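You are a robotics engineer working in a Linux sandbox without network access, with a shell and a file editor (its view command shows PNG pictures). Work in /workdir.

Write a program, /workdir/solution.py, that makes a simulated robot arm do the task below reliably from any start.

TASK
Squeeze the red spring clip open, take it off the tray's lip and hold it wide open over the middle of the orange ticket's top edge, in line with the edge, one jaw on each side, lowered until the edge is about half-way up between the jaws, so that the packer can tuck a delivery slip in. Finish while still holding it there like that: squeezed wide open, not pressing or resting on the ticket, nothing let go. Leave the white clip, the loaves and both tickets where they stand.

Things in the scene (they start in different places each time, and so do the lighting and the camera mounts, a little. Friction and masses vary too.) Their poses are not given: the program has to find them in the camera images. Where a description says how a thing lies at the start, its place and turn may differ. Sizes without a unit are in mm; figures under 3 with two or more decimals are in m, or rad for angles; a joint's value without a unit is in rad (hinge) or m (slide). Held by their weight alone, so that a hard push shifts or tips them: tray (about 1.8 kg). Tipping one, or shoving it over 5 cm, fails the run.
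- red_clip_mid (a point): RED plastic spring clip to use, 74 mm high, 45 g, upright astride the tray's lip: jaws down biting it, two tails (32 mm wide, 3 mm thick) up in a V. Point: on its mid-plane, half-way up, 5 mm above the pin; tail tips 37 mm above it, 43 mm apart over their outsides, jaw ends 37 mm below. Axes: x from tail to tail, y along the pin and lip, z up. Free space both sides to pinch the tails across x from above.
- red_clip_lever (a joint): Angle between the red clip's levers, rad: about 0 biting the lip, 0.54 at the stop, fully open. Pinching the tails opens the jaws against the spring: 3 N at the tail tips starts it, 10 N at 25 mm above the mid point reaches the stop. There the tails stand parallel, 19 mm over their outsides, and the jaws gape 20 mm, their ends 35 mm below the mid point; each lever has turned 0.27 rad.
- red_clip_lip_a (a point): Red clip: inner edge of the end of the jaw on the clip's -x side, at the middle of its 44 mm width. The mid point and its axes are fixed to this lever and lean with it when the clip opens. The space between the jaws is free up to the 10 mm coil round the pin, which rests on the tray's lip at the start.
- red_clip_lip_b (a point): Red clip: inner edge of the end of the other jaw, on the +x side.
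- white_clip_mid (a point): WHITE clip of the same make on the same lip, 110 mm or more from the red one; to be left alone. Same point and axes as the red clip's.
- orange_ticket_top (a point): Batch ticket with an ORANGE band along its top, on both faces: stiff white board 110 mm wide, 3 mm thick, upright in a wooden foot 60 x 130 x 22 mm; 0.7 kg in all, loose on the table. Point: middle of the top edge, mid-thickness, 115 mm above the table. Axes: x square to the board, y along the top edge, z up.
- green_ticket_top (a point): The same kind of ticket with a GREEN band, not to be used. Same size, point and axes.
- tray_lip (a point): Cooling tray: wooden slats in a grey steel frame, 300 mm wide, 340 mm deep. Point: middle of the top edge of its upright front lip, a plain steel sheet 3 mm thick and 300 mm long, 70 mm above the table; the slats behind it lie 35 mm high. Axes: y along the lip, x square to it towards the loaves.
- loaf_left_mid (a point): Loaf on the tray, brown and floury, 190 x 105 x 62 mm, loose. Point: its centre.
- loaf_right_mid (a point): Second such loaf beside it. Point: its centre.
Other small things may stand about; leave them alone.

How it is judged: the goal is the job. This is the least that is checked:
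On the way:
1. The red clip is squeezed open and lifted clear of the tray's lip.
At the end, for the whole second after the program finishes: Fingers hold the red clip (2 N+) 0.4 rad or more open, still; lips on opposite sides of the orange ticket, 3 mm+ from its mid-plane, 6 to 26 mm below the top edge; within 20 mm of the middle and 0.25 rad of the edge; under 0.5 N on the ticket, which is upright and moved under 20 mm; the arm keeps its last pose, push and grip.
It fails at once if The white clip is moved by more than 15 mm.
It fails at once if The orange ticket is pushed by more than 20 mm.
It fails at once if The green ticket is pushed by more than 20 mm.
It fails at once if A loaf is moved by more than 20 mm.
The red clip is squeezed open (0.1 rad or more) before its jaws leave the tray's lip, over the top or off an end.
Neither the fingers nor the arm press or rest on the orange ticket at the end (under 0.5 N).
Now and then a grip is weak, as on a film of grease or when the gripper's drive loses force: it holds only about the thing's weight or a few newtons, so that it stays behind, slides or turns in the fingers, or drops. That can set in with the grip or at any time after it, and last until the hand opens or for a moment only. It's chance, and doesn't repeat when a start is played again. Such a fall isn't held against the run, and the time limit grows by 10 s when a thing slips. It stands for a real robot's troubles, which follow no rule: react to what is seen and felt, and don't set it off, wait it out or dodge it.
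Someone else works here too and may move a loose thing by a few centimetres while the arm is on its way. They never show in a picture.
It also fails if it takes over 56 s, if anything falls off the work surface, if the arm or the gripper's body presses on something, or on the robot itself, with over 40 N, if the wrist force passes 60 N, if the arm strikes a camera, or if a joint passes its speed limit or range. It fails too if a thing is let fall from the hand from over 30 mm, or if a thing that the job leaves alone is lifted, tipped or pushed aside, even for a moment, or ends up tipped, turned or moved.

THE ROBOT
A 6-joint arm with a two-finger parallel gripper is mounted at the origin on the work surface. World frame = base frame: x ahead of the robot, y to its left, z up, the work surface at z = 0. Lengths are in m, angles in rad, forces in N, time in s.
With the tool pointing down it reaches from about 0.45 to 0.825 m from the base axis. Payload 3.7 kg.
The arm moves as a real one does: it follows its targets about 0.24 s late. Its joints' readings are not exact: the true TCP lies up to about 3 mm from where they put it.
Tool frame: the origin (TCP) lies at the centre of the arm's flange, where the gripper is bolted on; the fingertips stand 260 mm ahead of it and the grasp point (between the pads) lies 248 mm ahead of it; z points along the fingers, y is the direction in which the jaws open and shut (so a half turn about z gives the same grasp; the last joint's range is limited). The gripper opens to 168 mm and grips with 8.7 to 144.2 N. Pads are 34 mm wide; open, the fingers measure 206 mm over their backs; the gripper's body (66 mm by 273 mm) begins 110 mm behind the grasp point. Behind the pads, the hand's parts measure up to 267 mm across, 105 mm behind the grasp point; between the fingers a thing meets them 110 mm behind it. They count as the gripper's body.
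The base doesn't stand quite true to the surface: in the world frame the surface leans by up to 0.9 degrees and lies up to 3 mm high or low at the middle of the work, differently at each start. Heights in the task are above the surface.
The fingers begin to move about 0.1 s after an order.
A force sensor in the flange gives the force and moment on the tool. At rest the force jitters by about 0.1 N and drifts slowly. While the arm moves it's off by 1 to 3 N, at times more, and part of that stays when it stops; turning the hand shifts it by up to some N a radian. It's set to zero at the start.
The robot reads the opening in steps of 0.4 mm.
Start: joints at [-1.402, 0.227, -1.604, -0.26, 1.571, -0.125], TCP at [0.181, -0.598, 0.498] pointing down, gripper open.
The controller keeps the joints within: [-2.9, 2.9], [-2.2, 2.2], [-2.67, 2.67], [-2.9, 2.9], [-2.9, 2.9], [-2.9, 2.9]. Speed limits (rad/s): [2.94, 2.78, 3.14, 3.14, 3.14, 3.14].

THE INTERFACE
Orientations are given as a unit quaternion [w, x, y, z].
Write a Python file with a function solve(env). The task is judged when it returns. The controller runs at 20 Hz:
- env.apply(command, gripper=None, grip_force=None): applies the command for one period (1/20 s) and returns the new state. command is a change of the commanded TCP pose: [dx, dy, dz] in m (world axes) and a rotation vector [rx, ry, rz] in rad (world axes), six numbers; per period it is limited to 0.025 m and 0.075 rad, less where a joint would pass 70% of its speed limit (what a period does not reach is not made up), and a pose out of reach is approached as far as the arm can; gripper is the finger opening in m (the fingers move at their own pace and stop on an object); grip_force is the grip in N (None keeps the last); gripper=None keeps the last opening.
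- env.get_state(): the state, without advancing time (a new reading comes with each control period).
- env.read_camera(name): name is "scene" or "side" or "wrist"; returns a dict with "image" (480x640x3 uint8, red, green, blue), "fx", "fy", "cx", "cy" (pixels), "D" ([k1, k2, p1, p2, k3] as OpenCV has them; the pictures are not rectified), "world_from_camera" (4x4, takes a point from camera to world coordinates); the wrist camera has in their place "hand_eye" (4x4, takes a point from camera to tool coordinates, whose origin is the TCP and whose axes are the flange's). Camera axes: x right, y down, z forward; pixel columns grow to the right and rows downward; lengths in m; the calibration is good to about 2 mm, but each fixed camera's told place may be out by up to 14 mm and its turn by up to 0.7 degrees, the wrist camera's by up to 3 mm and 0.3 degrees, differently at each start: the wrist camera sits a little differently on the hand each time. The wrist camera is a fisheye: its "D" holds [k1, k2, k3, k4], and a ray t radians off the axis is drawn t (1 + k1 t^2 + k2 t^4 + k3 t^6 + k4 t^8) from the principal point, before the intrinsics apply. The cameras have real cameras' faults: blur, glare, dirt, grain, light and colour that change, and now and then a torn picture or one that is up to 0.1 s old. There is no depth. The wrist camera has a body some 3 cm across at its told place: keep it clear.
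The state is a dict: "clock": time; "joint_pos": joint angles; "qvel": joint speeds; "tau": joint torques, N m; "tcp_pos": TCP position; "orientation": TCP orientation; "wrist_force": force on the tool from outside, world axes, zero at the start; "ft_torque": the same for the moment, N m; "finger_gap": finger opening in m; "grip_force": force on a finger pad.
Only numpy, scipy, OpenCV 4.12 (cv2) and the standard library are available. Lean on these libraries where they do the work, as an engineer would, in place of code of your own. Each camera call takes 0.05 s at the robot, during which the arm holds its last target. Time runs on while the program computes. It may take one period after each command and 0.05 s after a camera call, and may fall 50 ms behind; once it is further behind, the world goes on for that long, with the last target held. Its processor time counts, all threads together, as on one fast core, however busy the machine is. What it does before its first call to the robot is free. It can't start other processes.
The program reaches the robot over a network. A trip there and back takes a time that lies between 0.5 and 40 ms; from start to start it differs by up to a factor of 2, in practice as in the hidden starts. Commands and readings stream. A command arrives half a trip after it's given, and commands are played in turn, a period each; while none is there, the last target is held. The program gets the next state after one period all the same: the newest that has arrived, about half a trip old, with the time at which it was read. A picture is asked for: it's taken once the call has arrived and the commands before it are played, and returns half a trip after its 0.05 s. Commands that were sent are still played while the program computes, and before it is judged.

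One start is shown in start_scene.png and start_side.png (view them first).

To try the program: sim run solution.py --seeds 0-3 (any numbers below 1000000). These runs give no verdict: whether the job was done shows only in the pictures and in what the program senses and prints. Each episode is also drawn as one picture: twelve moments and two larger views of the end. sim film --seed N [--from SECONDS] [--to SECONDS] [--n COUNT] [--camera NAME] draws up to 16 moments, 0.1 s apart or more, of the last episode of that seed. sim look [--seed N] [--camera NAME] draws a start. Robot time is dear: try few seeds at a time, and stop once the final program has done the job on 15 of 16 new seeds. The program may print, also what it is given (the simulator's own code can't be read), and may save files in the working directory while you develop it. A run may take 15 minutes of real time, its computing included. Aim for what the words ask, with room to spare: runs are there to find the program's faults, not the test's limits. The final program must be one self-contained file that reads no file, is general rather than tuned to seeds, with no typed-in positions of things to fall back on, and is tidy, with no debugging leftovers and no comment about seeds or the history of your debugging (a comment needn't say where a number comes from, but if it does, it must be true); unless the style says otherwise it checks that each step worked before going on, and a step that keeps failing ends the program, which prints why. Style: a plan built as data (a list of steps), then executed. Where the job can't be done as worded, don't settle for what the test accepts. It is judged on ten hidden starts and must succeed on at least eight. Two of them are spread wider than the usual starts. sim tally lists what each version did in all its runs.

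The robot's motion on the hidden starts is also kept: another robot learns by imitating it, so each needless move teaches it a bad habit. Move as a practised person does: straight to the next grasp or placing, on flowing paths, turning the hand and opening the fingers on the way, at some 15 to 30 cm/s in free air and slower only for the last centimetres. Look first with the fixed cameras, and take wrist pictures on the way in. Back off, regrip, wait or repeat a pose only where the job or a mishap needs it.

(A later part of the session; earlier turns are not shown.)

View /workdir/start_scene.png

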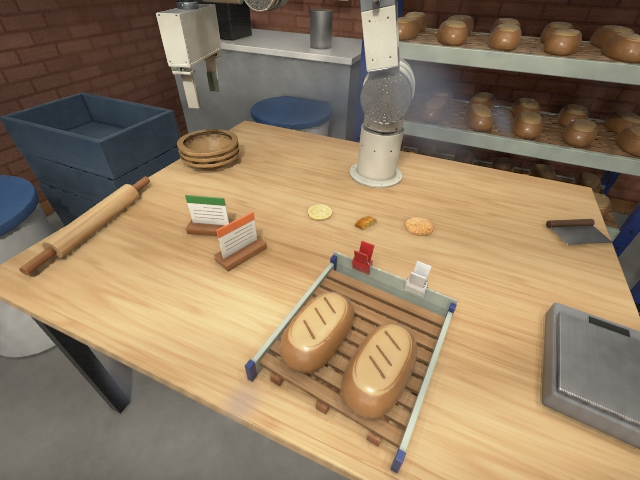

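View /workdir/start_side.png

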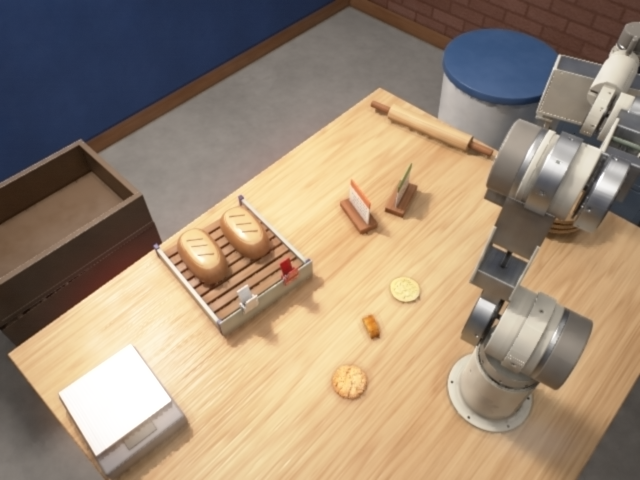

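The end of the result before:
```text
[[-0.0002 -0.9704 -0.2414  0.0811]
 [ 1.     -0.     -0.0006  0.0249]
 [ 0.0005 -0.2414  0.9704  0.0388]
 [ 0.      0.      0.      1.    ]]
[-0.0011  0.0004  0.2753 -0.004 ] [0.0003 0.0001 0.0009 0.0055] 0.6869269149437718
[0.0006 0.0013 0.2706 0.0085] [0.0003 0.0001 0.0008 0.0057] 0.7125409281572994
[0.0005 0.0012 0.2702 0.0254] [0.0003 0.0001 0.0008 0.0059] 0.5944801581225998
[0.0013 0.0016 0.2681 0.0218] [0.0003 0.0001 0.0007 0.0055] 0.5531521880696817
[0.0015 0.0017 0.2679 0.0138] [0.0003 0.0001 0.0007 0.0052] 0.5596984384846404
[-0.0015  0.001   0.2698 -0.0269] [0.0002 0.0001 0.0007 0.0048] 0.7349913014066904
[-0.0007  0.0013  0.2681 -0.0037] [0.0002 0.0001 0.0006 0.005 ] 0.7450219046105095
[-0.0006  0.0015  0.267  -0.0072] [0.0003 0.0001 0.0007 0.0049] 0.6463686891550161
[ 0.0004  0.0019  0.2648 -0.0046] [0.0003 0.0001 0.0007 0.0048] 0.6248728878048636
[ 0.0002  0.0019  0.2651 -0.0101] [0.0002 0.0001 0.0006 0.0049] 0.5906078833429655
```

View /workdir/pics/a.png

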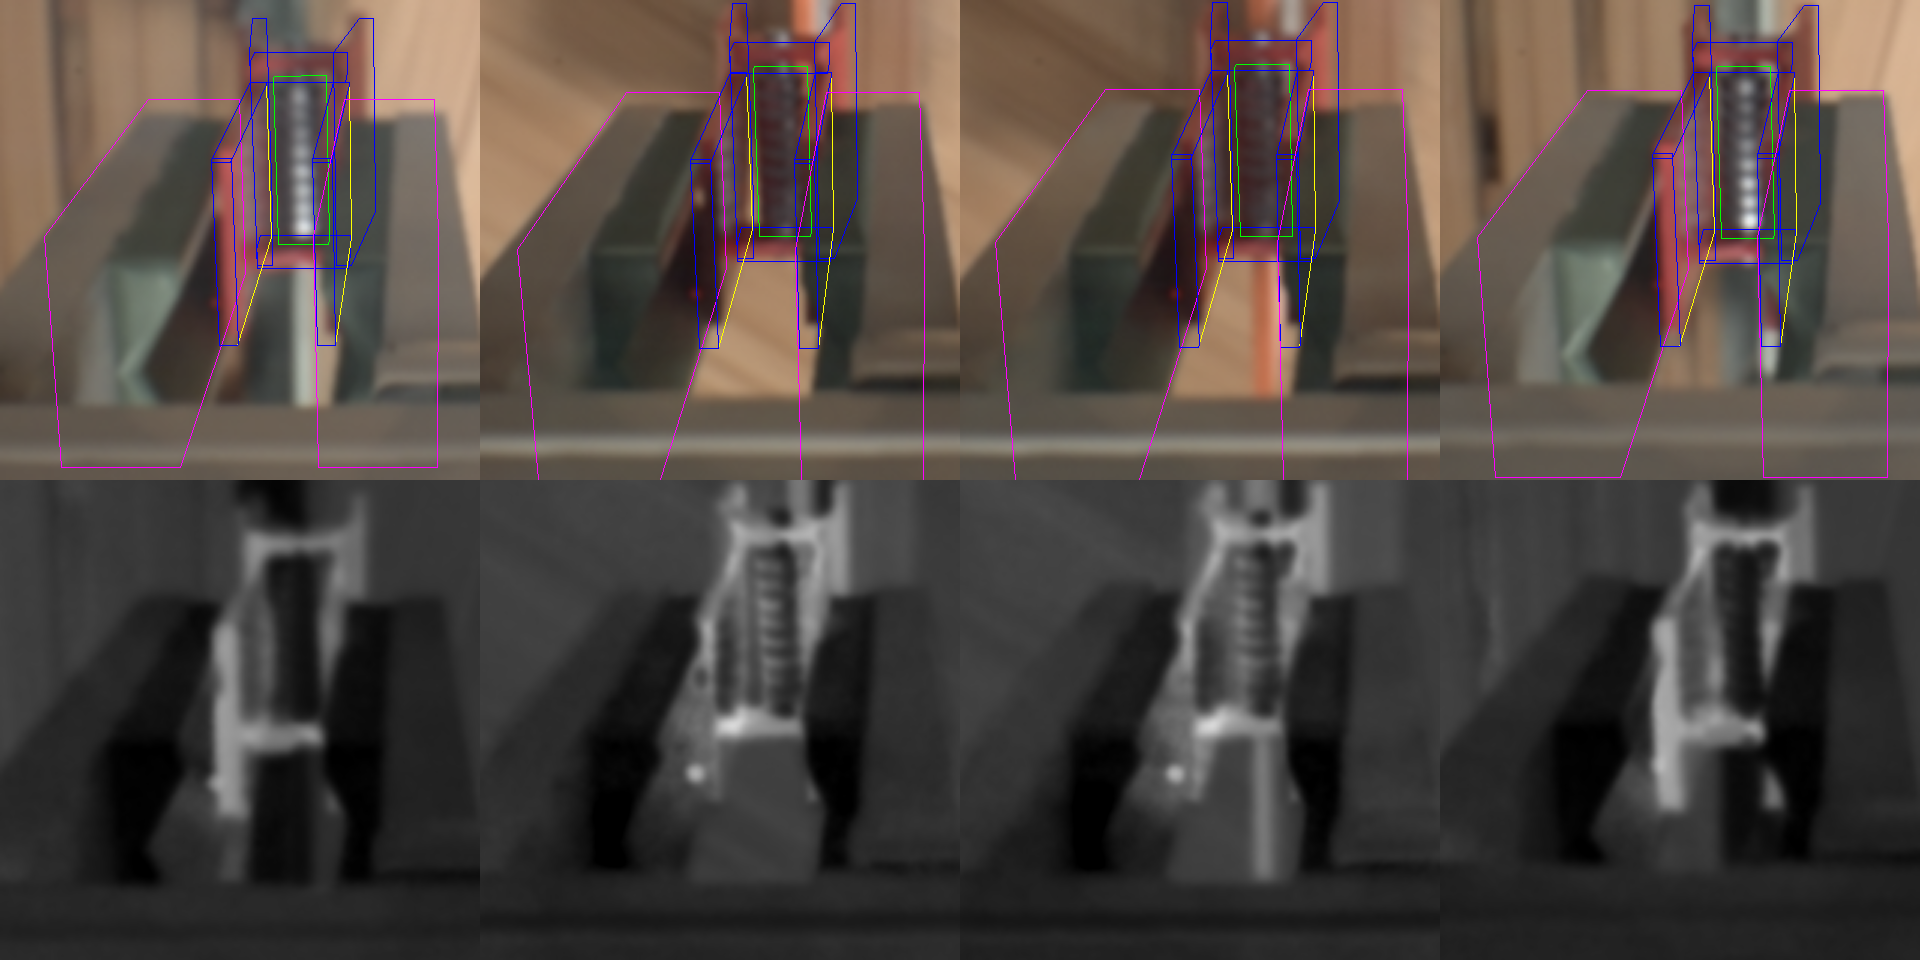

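```bash
cd /workdir; cat > solution.py <<'E'
"""Take the red spring clip off the tray's lip and hold it wide open over the orange ticket.

The fixed cameras give rough poses. The wrist camera refines them on the way in, by drawing
each thing's shape and fitting the drawing to the picture. The job itself is the list PLAN.
Lengths are in m and angles in rad, except that shapes are written in mm.
"""
import itertools
from collections import Counter, namedtuple

import cv2
import numpy as np
from scipy.optimize import least_squares
from scipy.spatial.transform import Rotation

cv2.setNumThreads(1)

# The things
PIN_HEIGHT = 0.075           # of the clip's pin while its coil rests on the lip
TICKET_HEIGHT = 0.115
JAW_LENGTH = 0.030           # from the pin to the ends of the open jaws
TAIL_RISE = 0.004            # the tails' tips rise by this much as they are squeezed
OPEN_CLIP_GAP = (0.015, 0.023)   # finger gaps that mean the tails are held at the stop

# The robot
PERIOD = 0.05
GRASP_REACH = 0.248          # from the flange to the grasp point
WRIST_RANGE = 2.65           # of the last joint, with a margin
SHOULDER_OFFSET = 0.078      # of the arm's plane from the base axis
BODY_ROW = 336               # the gripper's body fills the wrist picture below this row

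# The job
APPROACH_GAP = 0.074
GRIP_FORCE = 30.0
GRIP_ABOVE_PIN = 0.025       # the grasp point, with the clip squeezed
JAW_DEPTH = 0.014            # of the jaws' ends below the ticket's edge
TRAVEL_HEIGHT = 0.245        # of the grasp point
TRAVEL_SPEED = 0.28
TURN_SPEED = 1.0
CONTACT_FORCE = 6.0


class StepFailed(Exception):
    """A step did not do what it should."""


# ------------------------------------------------------------------ geometry and shapes

def frame(position, rotation):
    matrix = np.eye(4)
    matrix[:3, :3], matrix[:3, 3] = rotation.as_matrix(), position
    return matrix


def upright(pose):
    """World frame of a standing thing from (x, y, z, yaw)."""
    return frame(pose[:3], Rotation.from_rotvec([0, 0, pose[3]]))


def in_hand(hold):
    """Tool frame of the held clip from (x, y, z, pitch)."""
    return frame(hold[:3], Rotation.from_euler("YX", [hold[3], np.pi]))


def transform(matrix, points):
    return points @ matrix[:3, :3].T + matrix[:3, 3]


def nearest_half_turn(angle, reference):
    return reference + (angle - reference + np.pi / 2) % np.pi - np.pi / 2


def box(xs, ys, zs):
    """Corners of a box whose extents are given in mm."""
    return np.array(list(itertools.product(xs, ys, zs))) / 1000


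def pair(corners, material, other=None):
    """A part and its mirror image on the -y side."""
    return [(corners * (1, -1, 1), material), (corners, material if other is None else other)]


# A shape is a list of convex parts (corners, material 0..3), drawn in order, and for each
# material how much redder than the table it is, in log(R/G).
Shape = namedtuple("Shape", "parts redness")

# The clip: origin on the pin, x along the pin, z up.
SHUT = Rotation.from_rotvec([-0.27, 0, 0])
JAW = np.vstack([box((-22, 22), (6.5, 9.5), (0,)), box((-22, 22), (10, 13), (-30,))])
TAIL = box((-15.5, 15.5), (6.2, 9.8), (0, 46))
TAIL_TIP = box((-15.5, 15.5), (6.2, 9.8), (45.5, 46))
TAIL_EDGE = box((15, 15.5), (6.2, 9.8), (0, 46))
HINGE = [(box((-21, -17), (-10, 10), (-3.5, 3.5)), 0), (box((17, 21), (-10, 10), (-3.5, 3.5)), 0),
         (box((-17, 17), (-3, 3), (-1, 1)), 1)]
PAD = box((-15, 15), (9.8, 26), (GRIP_ABOVE_PIN * 1000 - 12, 80))

CLIP_FROM_AFAR = Shape(pair(SHUT.apply(JAW), 0) + pair(SHUT.apply(TAIL), 0), (0.8, 0, 0, 0))
CLIP_ON_LIP = Shape([(box((-45, 45), (-1.5, 1.5), (-40, -5)), 1)] + HINGE
                    + pair(SHUT.apply(TAIL), 2, 3) + pair(SHUT.apply(TAIL_TIP), 0), (0.6, -0.2, 0.55, 0.55))
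CLIP_IN_HAND = Shape(pair(JAW, 0) + HINGE + [(PAD, 3)] + pair(TAIL, 2) + pair(TAIL_TIP, 0) + pair(TAIL_EDGE, 0)
                     + [(PAD * (1, -1, 1), 3)], (0.5, -0.1, 0.2, -0.25))

# The ticket (foot, board, band, top edge): origin in the middle of the top edge, x along it.
TICKET = Shape([(box((-65, 65), (-30, 30), (-115, -93)), 0), (box((-55, 55), (-1.5, 1.5), (-93, -19)), 1),
                (box((-55, 55), (-2.2, 2.2), (-19, 0)), 2), (box((-55, 55), (-2.2, 2.2), (-0.1, 0)), 3)],
               (0.13, -0.17, 0.45, 0.45))


# ------------------------------------------------------------------ pictures

class Picture:
    """A rectified picture as the colour ratios log(R/G) and log(G/B), which shading leaves alone."""

    _maps = {}

    def __init__(self, shot, world_from_camera):
        self.K = np.array([[shot["fx"], 0, shot["cx"]], [0, shot["fy"], shot["cy"]], [0, 0, 1]])
        lens = (shot["fx"], *shot["D"])
        if lens not in self._maps:
            model = cv2.fisheye if "hand_eye" in shot else cv2
            self._maps[lens] = model.initUndistortRectifyMap(
                self.K, np.asarray(shot["D"], float), np.eye(3), self.K, shot["image"].shape[1::-1], cv2.CV_16SC2)
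        image = cv2.remap(shot["image"], *self._maps[lens], cv2.INTER_LINEAR, borderMode=cv2.BORDER_REPLICATE)
        smooth = cv2.GaussianBlur(image.astype(np.float32), (3, 3), 0.7)
        logs = cv2.log(smooth + np.float32(2 + 0.06 * image[::8, ::8].mean()))
        self.chroma = cv2.transform(logs, np.float32([[1, -1, 0], [0, 1, -1]]))
        self.red = np.ascontiguousarray(self.chroma[..., 0])
        self.valid = np.ones(self.red.shape, np.uint8)
        self.eye = world_from_camera[:3, 3]
        self.P = self.K @ np.linalg.inv(world_from_camera)[:3]

    def project(self, points):
        image = points @ self.P[:, :3].T + self.P[:, 3]
        return image[..., :2] / np.maximum(image[..., 2:], 0.05)

    def on_level(self, pixel, z):
        """Where a pixel's ray meets the level z."""
        ray = np.linalg.solve(self.P[:, :3], [*pixel, 1])
        return self.eye + ray * (z - self.eye[2]) / ray[2]

    def ignore(self, points, margin):
        """Leave out what lies behind a convex body."""
        outline = cv2.convexHull(self.project(points).round().astype(np.int32))
        cv2.fillConvexPoly(self.valid, outline, 0)
        cv2.polylines(self.valid, [outline], True, 0, 2 * margin)

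    def window(self, shape, placement, margin):
        """(left, top, width, height) round a placed shape; it may reach outside the picture."""
        pixels = self.project(transform(placement, np.vstack([corners for corners, _ in shape.parts])))
        low, high = np.floor(pixels.min(0)) - margin, np.ceil(pixels.max(0)) + margin
        return (*low.astype(int), *np.minimum(high - low, 500).astype(int))

    def cut(self, window):
        """Redness and validity inside a window."""
        left, top, width, height = window
        shift = np.float32([[1, 0, -left], [0, 1, -top]])
        return [cv2.warpAffine(layer, shift, (width, height), flags=cv2.INTER_NEAREST)
                for layer in (self.red, self.valid)]

    def draw(self, shape, placement, window, blur, fine):
        """Each material's share of each pixel of a window, drawn `fine` times finer."""
        left, top, width, height = window
        canvas = np.zeros((height * fine, width * fine, 4), np.uint8)
        pixels = self.project(transform(placement, np.array([corners for corners, _ in shape.parts])))
        pixels = np.round(((pixels - (left, top) + 0.5) * fine - 0.5) * 16).astype(np.int32)
        for corners, (_, material) in zip(pixels, shape.parts):
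            colour = [255 * (material == k) for k in range(4)]
            cv2.fillConvexPoly(canvas, cv2.convexHull(corners), colour, cv2.LINE_8, 4)
        shares = cv2.resize(canvas, (width, height), interpolation=cv2.INTER_AREA)
        return cv2.GaussianBlur(shares.astype(np.float32) / 255, (0, 0), blur)


def detail(layer, size, valid=None):
    """A layer less its slow changes, which come from haze and glare."""
    valid = np.ones_like(layer) if valid is None else valid
    mean = cv2.blur(layer * valid, (size, size)) / np.maximum(cv2.blur(valid, (size, size)), 1e-3)
    return (layer - mean) * valid


def match(picture, shape, pose, reach):
    """Slide a standing shape over its level by up to `reach`; returns (correlation, pose)."""
    left, top, width, height = window = picture.window(shape, upright(pose), 5)
    pixels_per_m = picture.K[0, 0] / np.linalg.norm(picture.eye - pose[:3])
    slack, size = int(reach * pixels_per_m) + 1, int(0.03 * pixels_per_m) * 2 + 1
    red, valid = picture.cut((left - slack, top - slack, width + 2 * slack, height + 2 * slack))
    valid = valid.astype(np.float32)
    red = detail(red, size, valid)
    template = detail(picture.draw(shape, upright(pose), window, 1.0, 2) @ np.float32(shape.redness), size)
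    shown = cv2.matchTemplate(valid, template ** 2, cv2.TM_CCORR).clip(0.25 * (template ** 2).sum(), None)
    energy = cv2.matchTemplate(red ** 2, np.ones_like(template), cv2.TM_CCORR).clip(1e-4 * template.size, None)
    _, score, _, best = cv2.minMaxLoc(cv2.matchTemplate(red, template, cv2.TM_CCORR) / np.sqrt(shown * energy))
    return score, np.r_[picture.on_level(picture.project(pose[:3]) + best - slack, pose[2]), pose[3]]


def best_of(matches):
    return max(matches, key=lambda found: found[0])


def fit(picture, shape, place, guess, spread, steps):
    """Adjust the parameters of `place(parameters)` until the drawn shape explains the picture.

    `spread` is how far each may lie from `guess`, and `steps` move the drawing by about a pixel.
    Returns (parameters, their covariance, the share of the picture that is explained).
    """
    window = picture.window(shape, place(guess), 10)
    red, valid = picture.cut(window)
    shares = picture.draw(shape, place(guess), window, 1.8, 1)
    near_edge = cv2.morphologyEx(shares, cv2.MORPH_GRADIENT, np.ones((11, 11))).max(2) > 0.25
    rows, columns = np.nonzero(near_edge & (valid > 0))
    if len(rows) < 300:
        return guess, np.diag(spread ** 2), 0.0
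    seen = red[rows, columns].astype(float)
    noise = 1.5 * seen.std() + 1e-3      # generous, as neighbouring pixels err together
    backdrop = np.c_[np.ones(len(rows)), (rows - rows.mean()) / 100, (columns - columns.mean()) / 100]

    def residuals(x):
        basis = np.c_[picture.draw(shape, place(guess + x * steps), window, 1.8, 3)[rows, columns], backdrop]
        colours = np.linalg.solve(basis.T @ basis + 1e-3 * np.eye(7), basis.T @ seen)
        return np.r_[(seen - basis @ colours) / noise, x * steps / spread]

    def jacobian(x):
        return np.array([residuals(x + d) - residuals(x - d) for d in 0.5 * np.eye(len(x))]).T

    result = least_squares(residuals, np.zeros(len(guess)), jacobian, x_scale=4.0, max_nfev=5, ftol=5e-3)
    covariance = np.linalg.inv(result.jac.T @ result.jac) * np.outer(steps, steps)
    return guess + result.x * steps, covariance, 1 - (result.fun[:len(seen)] * noise).var() / (seen.var() + 1e-6)


# ------------------------------------------------------------------ searching with the fixed cameras

ZONE_CORNER, ZONE_CELL, ZONE_CELLS = np.array([0.1, -0.8]), 0.005, (160, 320)
ZONE_XY = ZONE_CORNER + ZONE_CELL * np.dstack(np.meshgrid(*map(np.arange, ZONE_CELLS)))
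ZONE_IN_REACH = np.abs(np.linalg.norm(ZONE_XY, axis=2) - 0.61) < 0.25


def zone_map(picture, z):
    """The colour ratios laid onto the level z in front of the robot, less their surroundings'."""
    world_from_cell = np.array([[ZONE_CELL, 0, ZONE_CORNER[0]], [0, ZONE_CELL, ZONE_CORNER[1]], [0, 0, z], [0, 0, 1]])
    plan = cv2.warpPerspective(picture.chroma, picture.P @ world_from_cell, ZONE_CELLS,
                               flags=cv2.INTER_LINEAR | cv2.WARP_INVERSE_MAP, borderMode=cv2.BORDER_REPLICATE)
    coarse = cv2.resize(plan, None, fx=1 / 8, fy=1 / 8, interpolation=cv2.INTER_AREA)
    return plan - cv2.resize(cv2.medianBlur(cv2.medianBlur(coarse, 5), 5), ZONE_CELLS)


def peaks(score, count):
    """Cells of the highest separate peaks of a zone map."""
    score = np.where(ZONE_IN_REACH, score, -1e9)
    for _ in range(count):
        row, column = np.unravel_index(score.argmax(), score.shape)
        yield row, column
        cv2.circle(score, (int(column), int(row)), 12, -1e9, -1)


def match_all(pictures, shape, pose):
    """`match` in each fixed picture: the mean score, and the mean pose weighted by score."""
    scores, poses = zip(*(match(picture, shape, pose, 0.04) for picture in pictures))
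    return np.mean(scores), np.average(poses, 0, np.clip(scores, 0.05, 1) ** 2)


def lip_yaw(pictures, clip):
    """Direction of the strip of grey steel that runs through the clip."""
    yaws = np.radians(np.arange(0, 180, 2))
    along = np.r_[-0.2:-0.03:0.01, 0.04:0.21:0.01]
    offsets = np.dstack([np.outer(np.cos(yaws), along), np.outer(np.sin(yaws), along), np.zeros((len(yaws), len(along)))])
    warmth = np.zeros(len(yaws))
    for picture in pictures:
        x, y = match(picture, CLIP_FROM_AFAR, clip, 0.04)[1][:2]
        for z in (0.052, 0.062):
            pixels = picture.project(offsets + (x, y, z)).astype(np.float32)
            warmth += cv2.remap(picture.chroma, pixels, None, cv2.INTER_LINEAR).sum((1, 2))
    return yaws[warmth.argmin()]


def find_clip(pictures):
    """(score, rough pose) of the red clip on the lip."""
    redness = 0
    for picture in pictures:
        red = cv2.GaussianBlur(zone_map(picture, 0.085) @ np.float32([1, -1]), (0, 0), 2)
        redness += cv2.GaussianBlur(cv2.dilate(np.sqrt(red.clip(0, None)), np.ones((7, 7))), (0, 0), 1.5)
    found = []
    for cell in peaks(redness, 3):
        x, y = ZONE_XY[cell]
        score, pose = match_all(pictures, CLIP_FROM_AFAR, np.r_[x, y, PIN_HEIGHT, np.arctan2(y, x) + np.pi / 2])
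        for _ in range(2):
            score, pose = match_all(pictures, CLIP_FROM_AFAR, np.r_[pose[:3], lip_yaw(pictures, pose)])
        found.append((score, pose))
    return best_of(found)


def find_ticket(pictures):
    """(score, rough pose) of the orange ticket: a reddish line above a white one, then its whole shape."""
    yaws = np.radians(np.arange(0, 180, 15))
    lines = [cv2.line(np.zeros((21, 21), np.float32), 10 - end, 10 + end, 1.0)
             for end in np.round(10 * np.c_[np.cos(yaws), np.sin(yaws)]).astype(int)]
    found = []
    for picture in pictures:
        board, band = (detail(zone_map(picture, z)[..., 0], 13) for z in (0.075, 0.106))
        contrast = np.sqrt(cv2.blur(band ** 2, (31, 31)) + 0.06 ** 2)
        scores = np.dstack([cv2.filter2D(band - board, -1, line / line.sum()) / contrast for line in lines])
        found += [match_all(pictures, TICKET, np.r_[ZONE_XY[cell], TICKET_HEIGHT, yaws[scores[cell].argmax()]])
                  for cell in peaks(scores.max(2), 12)]
    found.sort(key=lambda f: -f[0])
    return best_of(match_all(pictures, TICKET, pose + (0, 0, 0, turn))
                   for _, pose in found[:4] for turn in np.radians(np.arange(-21, 22, 7)))


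# ------------------------------------------------------------------ following with the wrist camera

class Track:
    """Pose (x, y, z, yaw) of a standing thing, filtered over wrist pictures."""

    LOOSE = np.array([0.03, 0.03, 0.012, 0.3])
    STEPS = np.array([0.0007, 0.0007, 0.004, 0.02])

    def __init__(self, shape, pose, height_error):
        self.shape, self.pose = shape, pose
        self.covariance = np.diag([0.03, 0.03, height_error, 0.3]) ** 2
        self.streak = 0          # pictures in a row that agree
        self.misses = 0

    @property
    def sure(self):
        return self.streak >= 2

    def in_view(self, picture):
        column, row = picture.project(self.pose[:3])
        return 60 < column < 580 and 30 < row < BODY_ROW - 25

    def observe(self, picture):
        turns = (0,) if self.streak else (0, -0.14, 0.14, -0.28, 0.28)
        score, guess = best_of(match(picture, self.shape, self.pose + (0, 0, 0, turn), 0.07) for turn in turns)
        pose, covariance, explained = fit(picture, self.shape, upright, guess, self.LOOSE, self.STEPS)
        self.last = (score, explained, pose, np.sqrt(np.diag(covariance)))
        if score < 0.45 or explained < 0.6:
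            self.streak, self.misses = 0, self.misses + 1
            return False
        ray = np.r_[(pose[:3] - picture.eye) / (pose[2] - picture.eye[2]), 0]
        smear = 0.04 * picture.drift(pose[:3])       # the moment of a picture is not known well
        covariance = (2 * covariance + np.outer(smear, smear) + 0.003 ** 2 * np.outer(ray, ray)
                      + np.diag([0.0007, 0.0007, 0, 0.01]) ** 2)
        self.covariance += np.diag([0.001, 0.001, 0, 0.01]) ** 2
        change = pose - self.pose
        if change @ np.linalg.solve(self.covariance + covariance, change) > 20:      # it has been moved
            self.covariance = np.diag([0.1, 0.1, np.sqrt(self.covariance[2, 2]), 0.5]) ** 2
            self.streak = 0
        gain = self.covariance @ np.linalg.inv(self.covariance + covariance)
        self.pose = self.pose + gain @ change
        self.covariance = self.covariance - gain @ self.covariance
        self.streak, self.misses = self.streak + 1, 0
        return True


# ------------------------------------------------------------------ the arm

def tool_rotation(yaw, pitch=0.0):
    """The hand pointing down, its x axis at `yaw`, tilted about the line in which the fingers shut."""
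    return Rotation.from_euler("ZXY", [yaw, np.pi, pitch])


def to_polar(pose):
    return np.r_[np.hypot(*pose[:2]), np.arctan2(pose[1], pose[0]), pose[2:]]


def from_polar(pose):
    return np.r_[pose[0] * np.cos(pose[1]), pose[0] * np.sin(pose[1]), pose[2:]]


class Stroke(namedtuple("Stroke", "change start duration ramp")):
    """A change of pose at a steady speed, with smooth ramps at both ends."""

    def done_at(self, time):
        def ramped(t):
            u = np.clip(t / self.ramp, 0, 1)
            return self.ramp * (u ** 3 - u ** 4 / 2) + max(t - self.ramp, 0)

        steady = self.duration - self.ramp
        return self.change * (ramped(time - self.start) - ramped(time - self.start - steady)) / steady


class Arm:
    """Moves the grasp point's pose (x, y, z, yaw, pitch) by overlapping strokes.

    Strokes run in polar coordinates about the base, which keeps long moves within reach.
    """

    def __init__(self, env):
        self.env = env
        self.state = env.get_state()
        self.history = [self.state]
        self.sent = self.tool()
        heading = self.sent[:3, 0]
        self.origin = to_polar(np.r_[transform(self.sent, np.r_[0, 0, GRASP_REACH]), np.arctan2(heading[1], heading[0]), 0])
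        self.strokes = []
        self.time = 0.0          # along the strokes; it catches up with the clock after a picture
        self.behind = 0.0

    def tool(self, state=None):
        state = state or self.state
        return frame(state["tcp_pos"], Rotation.from_quat(state["orientation"], scalar_first=True))

    @property
    def goal(self):
        return from_polar(self.origin + sum(stroke.change for stroke in self.strokes))

    @property
    def time_left(self):
        return max([stroke.start + stroke.duration - self.time for stroke in self.strokes] + [0.0])

    @property
    def gap(self):
        return self.state["finger_gap"]

    def lift_force(self, periods=2):
        return np.mean([state["wrist_force"][2] for state in self.history[-periods:]])

    def wrist_yaw(self, xy, yaw):
        """The half turn of `yaw` nearest to the hand's that the last joint can reach at `xy`."""
        yaw = nearest_half_turn(yaw, self.goal[3])
        joint = np.arctan2(xy[1], xy[0]) - np.arcsin(SHOULDER_OFFSET / np.hypot(*xy)) - yaw
        return yaw + np.pi * np.sign(joint) * (abs(joint) > WRIST_RANGE)

    def aim(self, goal, speed, ramp, delay=0.0):
        """Add the stroke that makes the motion end at `goal`; returns when it will end, from now."""
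        present = to_polar(self.goal)
        change = to_polar(goal) - present
        length = np.linalg.norm(change[:3] * (1, present[0] + change[0] / 2, 1))
        duration = ramp + max(length / speed, np.abs(change[3:]).max() / TURN_SPEED, ramp)
        self.strokes.append(Stroke(change, self.time + delay, duration, ramp))
        return delay + duration

    def aim_height(self, z, speed, ramp, delay=0.0):
        return self.aim(np.r_[self.goal[:2], z, self.goal[3:]], speed, ramp, delay)

    def nudge(self, goal):
        """Bend the motion under way towards a better goal, without making it last longer than need be."""
        if np.linalg.norm((goal - self.goal) * (1, 1, 1, 0.05, 0.05)) > 0.0005:
            self.aim(goal, 0.12, 0.15)

    def stop(self):
        """Drop what is left of the strokes."""
        self.origin = self.origin + sum(stroke.done_at(self.time) for stroke in self.strokes)
        self.strokes = []

    def tick(self, gap=None, force=None):
        """One control period."""
        catch_up = min(self.behind, 0.4 * PERIOD)
        self.time, self.behind = self.time + PERIOD + catch_up, self.behind - catch_up
        pose = from_polar(self.origin + sum(stroke.done_at(self.time) for stroke in self.strokes))
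        if not self.time_left:
            self.stop()
            self.behind = 0.0
        rotation = tool_rotation(*pose[3:])
        move = pose[:3] - rotation.apply([0, 0, GRASP_REACH]) - self.sent[:3, 3]
        turn = (rotation * Rotation.from_matrix(self.sent[:3, :3]).inv()).as_rotvec()
        share = 1 / max(1.0, np.linalg.norm(move) / 0.024, np.linalg.norm(turn) / 0.072)
        self.sent = frame(self.sent[:3, 3] + share * move,
                          Rotation.from_rotvec(share * turn) * Rotation.from_matrix(self.sent[:3, :3]))
        self.note(self.env.apply(share * np.r_[move, turn], gap, force))

    def note(self, state):
        self.state = state
        self.history = self.history[-20:] + [state]

    def speed(self):
        """Of the grasp point, over the last two periods."""
        before = self.history[-3:][0]
        points = [transform(self.tool(state), np.r_[0, 0, GRASP_REACH]) for state in (before, self.state)]
        return np.linalg.norm(points[1] - points[0]) / max(self.state["clock"] - before["clock"], PERIOD)

    def fixed_pictures(self):
        shots = [self.env.read_camera(name) for name in ("scene", "side")]
        self.note(self.env.get_state())
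        return [Picture(shot, shot["world_from_camera"]) for shot in shots]

    def wrist_picture(self):
        """A wrist picture placed in the world; `tool` is the hand's frame in it."""
        before = self.state
        shot = self.env.read_camera("wrist")
        self.note(self.env.get_state())
        span = max(self.state["clock"] - before["clock"], PERIOD)
        self.behind = min(self.behind + span, 0.15)
        first, last = self.tool(before), self.tool()
        shift = last[:3, 3] - first[:3, 3]
        turn = Rotation.from_matrix(last[:3, :3] @ first[:3, :3].T).as_rotvec()
        back = PERIOD / span         # the picture is about a period older than the state after it
        tool = frame(last[:3, 3] - back * shift, Rotation.from_rotvec(-back * turn) * Rotation.from_matrix(last[:3, :3]))
        picture = Picture(shot, tool @ shot["hand_eye"])
        picture.tool = tool
        picture.drift = lambda point: np.r_[shift + np.cross(turn, point - tool[:3, 3]), turn[2]] / span
        picture.valid[BODY_ROW:] = 0
        return picture

    def ignore_fingers(self, picture):
        half = 500 * self.gap
        finger = np.vstack([box((-17, 17), (half, half + 19), (260,)), box((-22, 22), (half, half + 42), (150,))])
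        for corners, _ in pair(finger, 0):
            picture.ignore(transform(picture.tool, corners), 6)


# ------------------------------------------------------------------ the steps

class Job:
    """What is known so far, and the steps of the plan. Each step raises StepFailed if it did not work."""

    def __init__(self, env):
        self.arm = Arm(env)
        self.clip = self.ticket = None       # Tracks
        self.hold = None                     # the clip's pin in the tool frame, and its pitch
        self.first_hold = None               # the same as first seen by the wrist camera

    # What the hand must do

    def over_clip(self, height):
        """The hand's pose at `height` above the grasp."""
        x, y, z, yaw = self.clip.pose
        return np.r_[x, y, z + GRIP_ABOVE_PIN - TAIL_RISE + height, nearest_half_turn(yaw, self.arm.goal[3]), 0]

    def over_ticket(self, height, yaw=None):
        """The hand's pose that puts the jaws `height` above their place astride the ticket."""
        yaw = nearest_half_turn(self.ticket.pose[3], self.arm.goal[3]) if yaw is None else yaw
        pitch = -self.hold[3]
        pin = self.ticket.pose[:3] + (0, 0, JAW_LENGTH - JAW_DEPTH + height)
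        return np.r_[pin - tool_rotation(yaw, pitch).apply(self.hold[:3] - (0, 0, GRASP_REACH)), yaw, pitch]

    # Sensing on the way

    def watch_clip(self):
        picture = self.arm.wrist_picture()
        self.arm.ignore_fingers(picture)
        self.arm.tick()
        if self.clip.in_view(picture):
            self.clip.observe(picture)
        self.arm.tick()

    def check_grip(self):
        if not OPEN_CLIP_GAP[0] < self.arm.gap < OPEN_CLIP_GAP[1]:
            raise StepFailed(f"the clip is not held open (finger gap {1000 * self.arm.gap:.0f} mm)")

    def watch_hold(self, picture):
        hold, _, explained = fit(picture, CLIP_IN_HAND, lambda h: picture.tool @ in_hand(h), self.hold,
                                 np.r_[0.003, 0.003, 0.0003, 0.002], np.r_[0.0006, 0.0006, 0.002, 0.02])
        self.last_hold = (hold, explained)
        if explained > 0.4:
            self.hold[:2] += 0.5 * (hold[:2] - self.hold[:2])

    def watch_ticket(self):
        picture = self.arm.wrist_picture()
        self.watch_hold(picture)
        self.arm.tick()
        self.arm.ignore_fingers(picture)
        body = np.vstack([corners for corners, _ in pair(JAW, 0) + pair(TAIL, 0)])
        picture.ignore(transform(picture.tool @ in_hand(self.hold), body), 5)
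        if self.ticket.in_view(picture):
            self.ticket.observe(picture)
        self.arm.tick()
        self.check_grip()

    def close_in(self, track, watch, goal, arrival):
        """Follow a thing with the wrist camera until the hand is above it and may go on down."""
        arm = self.arm
        while arm.time < arrival - 0.5:
            arm.tick()
            if self.hold is not None:
                self.check_grip()
        for _ in range(16):
            watch()
            offset = goal() - arm.goal
            arm.nudge(goal())
            if track.sure and arm.time > arrival and np.linalg.norm(offset[:2]) < 0.004 and arm.time_left < 0.45:
                return
            if track.misses >= 6:
                break
        raise StepFailed("the wrist camera does not find it where it should be")

    # Steps

    def look(self):
        pictures = self.arm.fixed_pictures()
        (clip_score, clip), (ticket_score, ticket) = find_clip(pictures), find_ticket(pictures)
        print("LOOK", round(clip_score, 2), clip, round(ticket_score, 2), ticket)
        if clip_score < 0.4 or ticket_score < 0.5:
            raise StepFailed("the fixed cameras do not show both the red clip and the orange ticket")
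        self.clip, self.ticket = Track(CLIP_ON_LIP, clip, 0.005), Track(TICKET, ticket, 0.005)

    def reach(self):
        arm, hover = self.arm, 0.06
        self.hold = None
        x, y, _, yaw = self.clip.pose
        arrival = arm.aim(np.r_[x, y, TRAVEL_HEIGHT, arm.wrist_yaw((x, y), yaw), 0], TRAVEL_SPEED, 0.55)
        arm.aim(self.over_clip(hover), 0.11, 0.4, delay=arrival - 0.5)
        arrival += arm.time
        arm.tick(APPROACH_GAP, GRIP_FORCE)
        self.close_in(self.clip, self.watch_clip, lambda: self.over_clip(hover), arrival)

    def straddle(self):
        arm = self.arm
        free = arm.lift_force(8)
        arm.aim(self.over_clip(0), 0.09, 0.35)
        while arm.time_left > 0.45:
            self.watch_clip()
            arm.nudge(self.over_clip(0))
        while arm.time_left or arm.speed() > 0.025:
            arm.tick()
            if arm.lift_force() - free > CONTACT_FORCE:
                raise StepFailed("the fingers met something on the way down")

    def squeeze(self):
        arm = self.arm
        arm.aim_height(arm.goal[2] + TAIL_RISE, 0.02, 0.15, delay=0.1)
        for gap in np.arange(0.049, 0.012, -0.004):
            arm.tick(gap)
        for _ in range(12):
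            arm.tick(0.0, GRIP_FORCE)
            if arm.state["grip_force"] > 0.7 * GRIP_FORCE and arm.gap < OPEN_CLIP_GAP[1]:
                break
        self.check_grip()
        grasp = from_polar(to_polar(arm.goal))
        self.hold = np.r_[0, 0, GRASP_REACH + grasp[2] - self.clip.pose[2], 0]
        self.ticket.pose[2] = self.clip.pose[2] + TICKET_HEIGHT - PIN_HEIGHT

    def lift(self):
        arm = self.arm
        arm.aim_height(TRAVEL_HEIGHT, 0.2, 0.4)
        arm.tick()
        self.watch_hold(arm.wrist_picture())
        while arm.time_left > 0.55:
            arm.tick()
            self.check_grip()

    def carry(self):
        arm, hover = self.arm, 0.035
        goal = self.over_ticket(hover, arm.wrist_yaw(self.ticket.pose[:2], self.ticket.pose[3]))
        arrival = arm.aim(np.r_[goal[:2], TRAVEL_HEIGHT, goal[3:]], TRAVEL_SPEED, 0.55)
        arm.aim(goal, 0.08, 0.4, delay=arrival - 0.4)
        self.close_in(self.ticket, self.watch_ticket, lambda: self.over_ticket(hover), arm.time + arrival)

    def lower(self):
        arm = self.arm
        free = arm.lift_force(8)
        arm.aim(self.over_ticket(0), 0.05, 0.35)
        while arm.time_left > 0.4:
            self.watch_ticket()
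            arm.nudge(self.over_ticket(0))
        while arm.time_left or arm.speed() > 0.004:
            arm.tick()
            self.check_grip()
            if arm.lift_force() - free > CONTACT_FORCE:
                raise StepFailed("the clip met the ticket on the way down")

    def confirm(self):
        self.watch_ticket()
        print("END", self.over_ticket(0) - self.arm.goal)


Step = namedtuple("Step", "name action")

PLAN = [
    Step("look", Job.look),
    Step("reach", Job.reach),
    Step("straddle", Job.straddle),
    Step("squeeze", Job.squeeze),
    Step("lift", Job.lift),
    Step("carry", Job.carry),
    Step("lower", Job.lower),
    Step("confirm", Job.confirm),
]


def solve(env):
    job = Job(env)
    for step in PLAN:
        try:
            print("STEP", step.name, round(job.arm.state["clock"], 2))
            step.action(job)
        except StepFailed as failure:
            print(f"{step.name}: {failure}")
            for _ in range(20): job.arm.stop(); job.arm.tick()
            return job
    return job
E
cat > dev.py <<'E'
import sys,pickle,time,numpy as np,importlib.util
np.set_printoptions(precision=4,suppress=True,linewidth=200)
spec=importlib.util.spec_from_file_location('sol','/workdir/solution.py');S=importlib.util.module_from_spec(spec);spec.loader.exec_module(S)
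PROBE=True
class Rec:
    def __init__(s,env):s.env=env;s.log=[];s.pics=[]
    def get_state(s):return s.env.get_state()
    def apply(s,c,g=None,f=None):
        r=s.env.apply(c,g,f);s.log.append((np.array(c),g,r));return r
    def read_camera(s,n):
        b=s.env.get_state();r=s.env.read_camera(n);s.pics.append(dict(r,name=n,before=b,state=s.env.get_state()));return r
JOB=[]
def solve(env):
    e=Rec(env)
    oi=S.Job.__init__
    def init(self,env):oi(self,env);JOB.append(self)
    S.Job.__init__=init
    oo=S.Track.observe
    def obs(self,p,*a):
        t=time.process_time();r=oo(self,p,*a);s,x,q,sd=self.last
        print(' %s %.2f s%.2f e%.2f'%('T' if self.shape is S.TICKET else 'C',e.get_state()['clock'],s,x),q,'sz%.1f'%(sd[2]*1e3),'->',self.pose,self.streak,'v%.2f'%np.linalg.norm(p.drift(q[:3])[:2]),'%dms'%((time.process_time()-t)*1e3),*(getattr(JOB[0],'last_hold',()) if self.shape is S.TICKET else ()));return r
    S.Track.observe=obs
    try:S.solve(e)
    finally:
        job=JOB[0];arm=job.arm;n=len(e.log);print('T end',arm.state['clock'],'gap',arm.gap)
        if PROBE and .015<arm.gap<.023 and job.hold is not None:
            for _ in range(6):arm.tick()
            g=arm.goal;out=[]
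            for d in (np.r_[0,0,-1.],):
                F=lambda:np.mean([s['wrist_force'] for s in arm.history[-2:]],0)
                f0=np.mean([s['wrist_force'] for s in arm.history[-4:]],0);p0=arm.state['tcp_pos']
                arm.aim(g+np.r_[d*.025,0,0],.012,.1)
                while arm.time_left and (F()-f0)@-d<1.5:arm.tick()
                out.append((arm.state['tcp_pos']-p0)@d);arm.stop();arm.aim(g,.05,.1)
                for _ in range(16):arm.tick()
            y=S.tool_rotation(g[3]).apply([0,1,0])
            for d in (y,):
                f0=np.mean([s['wrist_force'] for s in arm.history[-4:]],0);p0=arm.state['tcp_pos']
                arm.aim(g+np.r_[d*.018,0,0],.01,.1)
                while arm.time_left and (F()-f0)@-d<1.3:arm.tick()
                out.append((arm.state['tcp_pos']-p0)@d);arm.stop();arm.aim(g,.05,.1)
                for _ in range(12):arm.tick()
            print('PROBE depth %.1f  side clearance %.1f'%(25-out[0]*1e3,out[1]*1e3))
        f='/workdir/data/r_%d.pkl'%(time.time_ns()//1000%10**10);pickle.dump((e.log[:n],e.pics),open(f,'wb'));print(f)
E
sim run dev.py --seeds 0-2
```

```text
seed 0: ran (17.14 s, 0.42 s of it while the program computed)
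  peaks (forces smoothed over 0.04 s; joint_speed as a share of its limit): {'wrist_N': 13.64, 'joint_speed': 0.2}
  printed:
    STEP look 0.0
    LOOK 0.82 [0.5277 0.1875 0.075  1.8151] 0.84 [ 0.4483 -0.0975  0.115   0.5236]
    STEP reach 0.11
     C 4.20 s0.82 e0.89 [0.5447 0.1927 0.0793 1.8131] sz1.8 -> [0.5446 0.1934 0.0777 1.8138] 1 v0.20 23ms
     C 4.37 s0.83 e0.90 [0.544  0.1932 0.081  1.7996] sz1.5 -> [0.5442 0.1936 0.0791 1.8045] 2 v0.17 16ms
     C 4.53 s0.82 e0.89 [0.5442 0.1915 0.082  1.7933] sz1.8 -> [0.5441 0.1929 0.0798 1.7985] 3 v0.10 17ms
     C 4.68 s0.83 e0.90 [0.5442 0.1922 0.0796 1.794 ] sz1.3 -> [0.5442 0.1922 0.0798 1.7963] 4 v0.05 17ms
     C 4.84 s0.83 e0.90 [0.5439 0.192  0.0803 1.7969] sz1.4 -> [0.5441 0.1921 0.0799 1.7965] 5 v0.04 23ms
    STEP straddle 4.89
     C 5.00 s0.84 e0.89 [0.5436 0.1921 0.0794 1.7995] sz1.3 -> [0.5437 0.192  0.0799 1.7982] 6 v0.01 16ms
     C 5.16 s0.84 e0.89 [0.5436 0.1921 0.0797 1.7966] sz1.1 -> [0.5436 0.192  0.0798 1.7974] 7 v0.00 22ms
     C 5.32 s0.84 e0.89 [0.5434 0.1914 0.0818 1.7946] sz1.0 -> [0.5435 0.1918 0.08   1.7959] 8 v0.00 24ms
     C 5.48 s0.83 e0.88 [0.5435 0.1918 0.0802 1.7957] sz1.1 -> [0.5435 0.1918 0.0801 1.7958] 9 v0.00 20ms
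     C 5.64 s0.84 e0.88 [0.5433 0.1906 0.0852 1.7918] sz0.9 -> [0.5434 0.1915 0.0805 1.7936] 10 v0.00 32ms
    STEP squeeze 6.19
    STEP lift 6.79
    STEP carry 7.41
     T 8.93 s0.78 e0.94 [ 0.4635 -0.0984  0.1269  0.5641] sz1.2 -> [ 0.4628 -0.0994  0.1249  0.5594] 1 v0.26 66ms [-0.001   0.001   0.2725 -0.0041] 0.6545859375620676
     T 9.09 s0.92 e0.95 [ 0.4634 -0.0992  0.1321  0.564 ] sz2.8 -> [ 0.4639 -0.0993  0.1266  0.564 ] 2 v0.14 35ms [-0.0012  0.001   0.2725 -0.0034] 0.6332759433745623
     T 9.25 s0.92 e0.96 [ 0.464  -0.099   0.1347  0.5669] sz3.9 -> [ 0.4649 -0.0988  0.1277  0.5691] 3 v0.13 25ms [-0.001   0.0009  0.2724 -0.0011] 0.596417848474426
     T 9.41 s0.90 e0.95 [ 0.4647 -0.0999  0.1277  0.5691] sz2.6 -> [ 0.4648 -0.0992  0.1277  0.5699] 4 v0.07 13ms [-0.0014  0.001   0.2727 -0.0024] 0.6495495753519052
     T 9.57 s0.88 e0.95 [ 0.4652 -0.0998  0.1277  0.5698] sz3.1 -> [ 0.465  -0.0996  0.1277  0.5699] 5 v0.03 17ms [-0.0013  0.0009  0.2725 -0.0022] 0.6564708749648187
    STEP lower 9.62
     T 9.72 s0.88 e0.95 [ 0.4657 -0.1002  0.1236  0.5645] sz2.8 -> [ 0.4651 -0.1     0.1272  0.5664] 6 v0.01 19ms [-0.0014  0.0008  0.2725 -0.0019] 0.6586638593922121
     T 9.88 s0.88 e0.95 [ 0.4651 -0.0999  0.1275  0.5677] sz2.9 -> [ 0.4651 -0.1     0.1273  0.5671] 7 v0.01 24ms [-0.0014  0.0008  0.2726 -0.0025] 0.6521013268705105
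     T 10.04 s0.88 e0.95 [ 0.4651 -0.0999  0.1273  0.567 ] sz2.5 -> [ 0.4651 -0.0999  0.1273  0.567 ] 8 v0.00 21ms [-0.0015  0.0008  0.2727 -0.0023] 0.6578470451407525
     T 10.21 s0.88 e0.95 [ 0.4654 -0.1     0.1233  0.5663] sz2.5 -> [ 0.4649 -0.1     0.1269  0.5663] 9 v0.00 20ms [-0.0014  0.0008  0.273  -0.0002] 0.6518035737429797
     T 10.37 s0.88 e0.96 [ 0.4655 -0.1     0.1217  0.5671] sz2.7 -> [ 0.4648 -0.1001  0.1265  0.5663] 10 v0.00 27ms [-0.0014  0.0008  0.273  -0.0001] 0.6408588311147628
    STEP confirm 11.02
     T 11.13 s0.87 e0.95 [ 0.465  -0.0997  0.1193  0.5771] sz2.7 -> [ 0.4642 -0.1     0.1258  0.5708] 11 v0.00 37ms [-0.0014  0.0008  0.273   0.    ] 0.6278042802388433
    END [-0.0006  0.0002 -0.0006  0.0045 -0.    ]
    T end 11.1833 gap 0.018668999999999998
    PROBE depth 5.6  side clearance 7.6
    /workdir/data/r_1633818539.pkl
seed 1: ran (17.62 s, 0.39 s of it while the program computed)
  peaks (forces smoothed over 0.04 s; joint_speed as a share of its limit): {'wrist_N': 15.17, 'joint_speed': 0.23}
  printed:
    STEP look 0.0
    LOOK 0.81 [0.4    0.2982 0.075  1.7802] 0.95 [ 0.4209 -0.0964  0.115   1.0472]
    STEP reach 0.11
     C 4.64 s0.86 e0.88 [0.39   0.3116 0.0746 1.7836] sz2.2 -> [0.3908 0.3106 0.0749 1.7839] 1 v0.21 19ms
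     C 4.79 s0.83 e0.90 [0.3913 0.3083 0.0798 1.8326] sz2.5 -> [0.3908 0.3097 0.0767 1.8185] 2 v0.17 20ms
     C 4.94 s0.82 e0.88 [0.3911 0.3097 0.0737 1.8498] sz2.6 -> [0.3914 0.3088 0.0761 1.8347] 3 v0.10 17ms
     C 5.10 s0.84 e0.88 [0.3906 0.31   0.0739 1.8487] sz2.3 -> [0.3911 0.3091 0.0759 1.8414] 4 v0.08 19ms
     C 5.25 s0.84 e0.88 [0.3911 0.3095 0.0731 1.85  ] sz1.9 -> [0.3914 0.3089 0.0756 1.8448] 5 v0.04 21ms
    STEP straddle 5.3
     C 5.40 s0.85 e0.88 [0.3912 0.3092 0.0741 1.8503] sz2.0 -> [0.3912 0.309  0.0754 1.8471] 6 v0.01 20ms
     C 5.56 s0.85 e0.88 [0.391  0.3095 0.0735 1.8458] sz1.6 -> [0.3911 0.3092 0.0752 1.8462] 7 v0.00 23ms
     C 5.71 s0.85 e0.87 [0.3908 0.3081 0.0779 1.8422] sz1.2 -> [0.3909 0.3087 0.0755 1.8445] 8 v0.00 24ms
     C 5.87 s0.86 e0.89 [0.3908 0.3088 0.0753 1.8406] sz1.3 -> [0.3908 0.3087 0.0755 1.8424] 9 v0.00 17ms
     C 6.02 s0.86 e0.89 [0.3907 0.3081 0.0784 1.8491] sz1.1 -> [0.3907 0.3086 0.0758 1.846 ] 10 v0.00 27ms
    STEP squeeze 6.57
    STEP lift 7.17
    STEP carry 7.83
     T 9.54 s0.87 e0.88 [ 0.4151 -0.096   0.1221  1.0591] sz1.2 -> [ 0.4152 -0.096   0.1201  1.0594] 1 v0.27 45ms [-0.0011 -0.0019  0.2728 -0.0056] 0.7045946694897034
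     T 9.69 s0.82 e0.88 [ 0.4162 -0.0951  0.1192  1.067 ] sz1.2 -> [ 0.4158 -0.0956  0.1197  1.0641] 2 v0.21 28ms [-0.0015 -0.002   0.2728 -0.0065] 0.6619990542270155
     T 9.84 s0.79 e0.90 [ 0.4166 -0.0954  0.1227  1.0691] sz2.0 -> [ 0.4164 -0.0957  0.1204  1.0666] 3 v0.17 29ms [-0.001  -0.002   0.2725 -0.0045] 0.6631358623217568
     T 10.00 s0.77 e0.90 [ 0.4165 -0.095   0.1271  1.0743] sz1.8 -> [ 0.4164 -0.0957  0.1216  1.0701] 4 v0.11 33ms [-0.0011 -0.0019  0.2727 -0.0044] 0.651835366417997
     T 10.15 s0.72 e0.88 [ 0.4171 -0.0949  0.1241  1.0732] sz2.3 -> [ 0.4169 -0.0951  0.1219  1.0724] 5 v0.04 27ms [-0.0013 -0.0021  0.2728 -0.0041] 0.6517731002473259
    STEP lower 10.2
     T 10.31 s0.74 e0.87 [ 0.4164 -0.095   0.1269  1.076 ] sz2.3 -> [ 0.4168 -0.0949  0.1224  1.0748] 6 v0.01 28ms [-0.0013 -0.0021  0.2728 -0.0046] 0.6352797828823415
     T 10.46 s0.75 e0.89 [ 0.4164 -0.095   0.1237  1.0774] sz2.2 -> [ 0.4166 -0.0949  0.1225  1.0763] 7 v0.00 29ms [-0.0014 -0.002   0.2726 -0.0054] 0.633716956249828
     T 10.61 s0.75 e0.88 [ 0.4163 -0.0955  0.1266  1.0742] sz2.3 -> [ 0.4167 -0.0952  0.1228  1.0756] 8 v0.00 25ms [-0.0013 -0.0021  0.2728 -0.0049] 0.629673261993446
     T 10.77 s0.75 e0.89 [ 0.4159 -0.0954  0.1284  1.0775] sz1.9 -> [ 0.4165 -0.095   0.1233  1.0768] 9 v0.00 26ms [-0.0012 -0.002   0.2728 -0.0045] 0.6302790389011472
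     T 10.92 s0.75 e0.89 [ 0.4164 -0.0951  0.1245  1.0771] sz1.8 -> [ 0.4165 -0.095   0.1234  1.077 ] 10 v0.00 28ms [-0.0011 -0.0019  0.2726 -0.005 ] 0.6256212702765739
    STEP confirm 11.57
     T 11.67 s0.78 e0.92 [ 0.416  -0.0944  0.1241  1.0829] sz1.9 -> [ 0.4162 -0.0946  0.1234  1.0799] 11 v0.00 24ms [-0.001  -0.002   0.2725 -0.0047] 0.6311641118216343
    END [-0.0002  0.0006  0.0002  0.0031 -0.    ]
    T end 11.7167 gap 0.01905
    PROBE depth 5.9  side clearance 7.1
    /workdir/data/r_1635233510.pkl
seed 2: ran (16.47 s, 0.49 s of it while the program computed)
  peaks (forces smoothed over 0.04 s; joint_speed as a share of its limit): {'wrist_N': 13.42, 'joint_speed': 0.28}
  printed:
    STEP look 0.0
    LOOK 0.81 [0.5122 0.1482 0.075  1.6755] 0.85 [ 0.566  -0.2313  0.115   2.234 ]
    STEP reach 0.11
     C 4.01 s0.72 e0.82 [0.5059 0.1449 0.0835 1.6425] sz2.5 -> [0.5057 0.1465 0.0796 1.6417] 1 v0.22 28ms
     C 4.16 s0.75 e0.80 [0.5059 0.1432 0.0859 1.6521] sz1.9 -> [0.5057 0.1451 0.0822 1.6481] 2 v0.18 17ms
     C 4.31 s0.75 e0.79 [0.5055 0.1435 0.0856 1.6625] sz1.5 -> [0.5054 0.1448 0.0832 1.656 ] 3 v0.12 17ms
     C 4.47 s0.76 e0.80 [0.5052 0.1443 0.0829 1.6662] sz1.5 -> [0.5053 0.1442 0.0833 1.6616] 4 v0.05 28ms
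     C 4.62 s0.74 e0.78 [0.5051 0.1441 0.0841 1.6656] sz1.4 -> [0.5052 0.1442 0.0834 1.6635] 5 v0.01 14ms
    STEP straddle 4.67
     C 4.78 s0.77 e0.80 [0.505  0.1437 0.084  1.6712] sz1.4 -> [0.505  0.144  0.0835 1.6674] 6 v0.00 26ms
     C 4.92 s0.78 e0.81 [0.505  0.1439 0.084  1.673 ] sz1.2 -> [0.505  0.1439 0.0835 1.6704] 7 v0.00 16ms
     C 5.08 s0.78 e0.80 [0.5049 0.1438 0.0831 1.6692] sz1.1 -> [0.5049 0.1438 0.0835 1.6697] 8 v0.00 22ms
     C 5.23 s0.78 e0.80 [0.5049 0.1438 0.0836 1.6719] sz1.0 -> [0.5049 0.1438 0.0835 1.6709] 9 v0.00 19ms
     C 5.38 s0.80 e0.81 [0.5049 0.1436 0.0838 1.6703] sz0.9 -> [0.5049 0.1437 0.0835 1.6706] 10 v0.00 21ms
    STEP squeeze 5.88
    STEP lift 6.48
    STEP carry 7.09
     T 8.69 s0.85 e0.97 [ 0.5583 -0.2442  0.1278  2.2288] sz1.5 -> [ 0.5579 -0.2429  0.1263  2.2267] 1 v0.30 55ms [-0.0009  0.0011  0.2733  0.0013] 0.37783158654642346
     T 8.85 s0.90 e0.93 [ 0.5575 -0.2468  0.1209  2.2327] sz1.5 -> [ 0.5577 -0.2447  0.1242  2.2291] 2 v0.19 27ms [-0.0011  0.0009  0.2732  0.0015] 0.38934018374368584
     T 9.00 s0.87 e0.90 [ 0.5577 -0.2462  0.1207  2.231 ] sz1.7 -> [ 0.5579 -0.2457  0.1232  2.2304] 3 v0.19 31ms [-0.001   0.001   0.2732  0.0005] 0.3904889153609532
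     T 9.20 s0.88 e0.90 [ 0.5569 -0.2457  0.1231  2.2315] sz4.9 -> [ 0.5574 -0.2446  0.1232  2.2299] 4 v0.17 16ms [-0.0007  0.0012  0.2727 -0.0001] 0.4530779619862956
     T 9.36 s0.79 e0.84 [ 0.5573 -0.2461  0.1231  2.2311] sz1.8 -> [ 0.5573 -0.2455  0.1232  2.2307] 5 v0.06 16ms [-0.0011  0.0012  0.2728 -0.002 ] 0.46063919429436906
    STEP lower 9.41
     T 9.51 s0.81 e0.86 [ 0.5569 -0.2459  0.1178  2.2367] sz2.4 -> [ 0.5571 -0.2459  0.1226  2.2333] 6 v0.01 22ms [-0.001   0.0012  0.2728 -0.002 ] 0.4501477126751944
     T 9.67 s0.82 e0.86 [ 0.5566 -0.2475  0.1305  2.2416] sz3.2 -> [ 0.5566 -0.2465  0.1231  2.2382] 7 v0.00 25ms [-0.001   0.0012  0.2729 -0.0011] 0.47539210917514607
     T 9.82 s0.81 e0.85 [ 0.5569 -0.2468  0.1233  2.2384] sz2.9 -> [ 0.5568 -0.2467  0.1231  2.2384] 8 v0.01 25ms [-0.001   0.0012  0.273  -0.0001] 0.47814227061116366
     T 9.97 s0.79 e0.83 [ 0.5569 -0.2466  0.1217  2.2377] sz2.9 -> [ 0.5569 -0.2467  0.123   2.2379] 9 v0.01 25ms [-0.001   0.0012  0.2731 -0.0003] 0.47601327968131435
     T 10.12 s0.77 e0.78 [ 0.5567 -0.2465  0.1188  2.2396] sz3.0 -> [ 0.5569 -0.2469  0.1227  2.2383] 10 v0.00 38ms [-0.001   0.0012  0.2731 -0.0002] 0.4767363212701299
    STEP confirm 10.78
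     T 10.88 s0.78 e0.79 [ 0.5564 -0.2473  0.1211  2.2484] sz3.5 -> [ 0.5566 -0.2473  0.1226  2.2428] 11 v0.00 26ms [-0.0009  0.0014  0.273  -0.0029] 0.4565897720975327
    END [-0.0002 -0.0003 -0.0001  0.0045 -0.    ]
    T end 10.925 gap 0.01905
    PROBE depth 10.5  side clearance 7.6
    /workdir/data/r_1634723988.pkl
seed 0 drawn, picture: /workdir/pics/film_70_0.png
seed 1 drawn, picture: /workdir/pics/film_70_1.png
seed 2 drawn, picture: /workdir/pics/film_70_2.png
3 run
```

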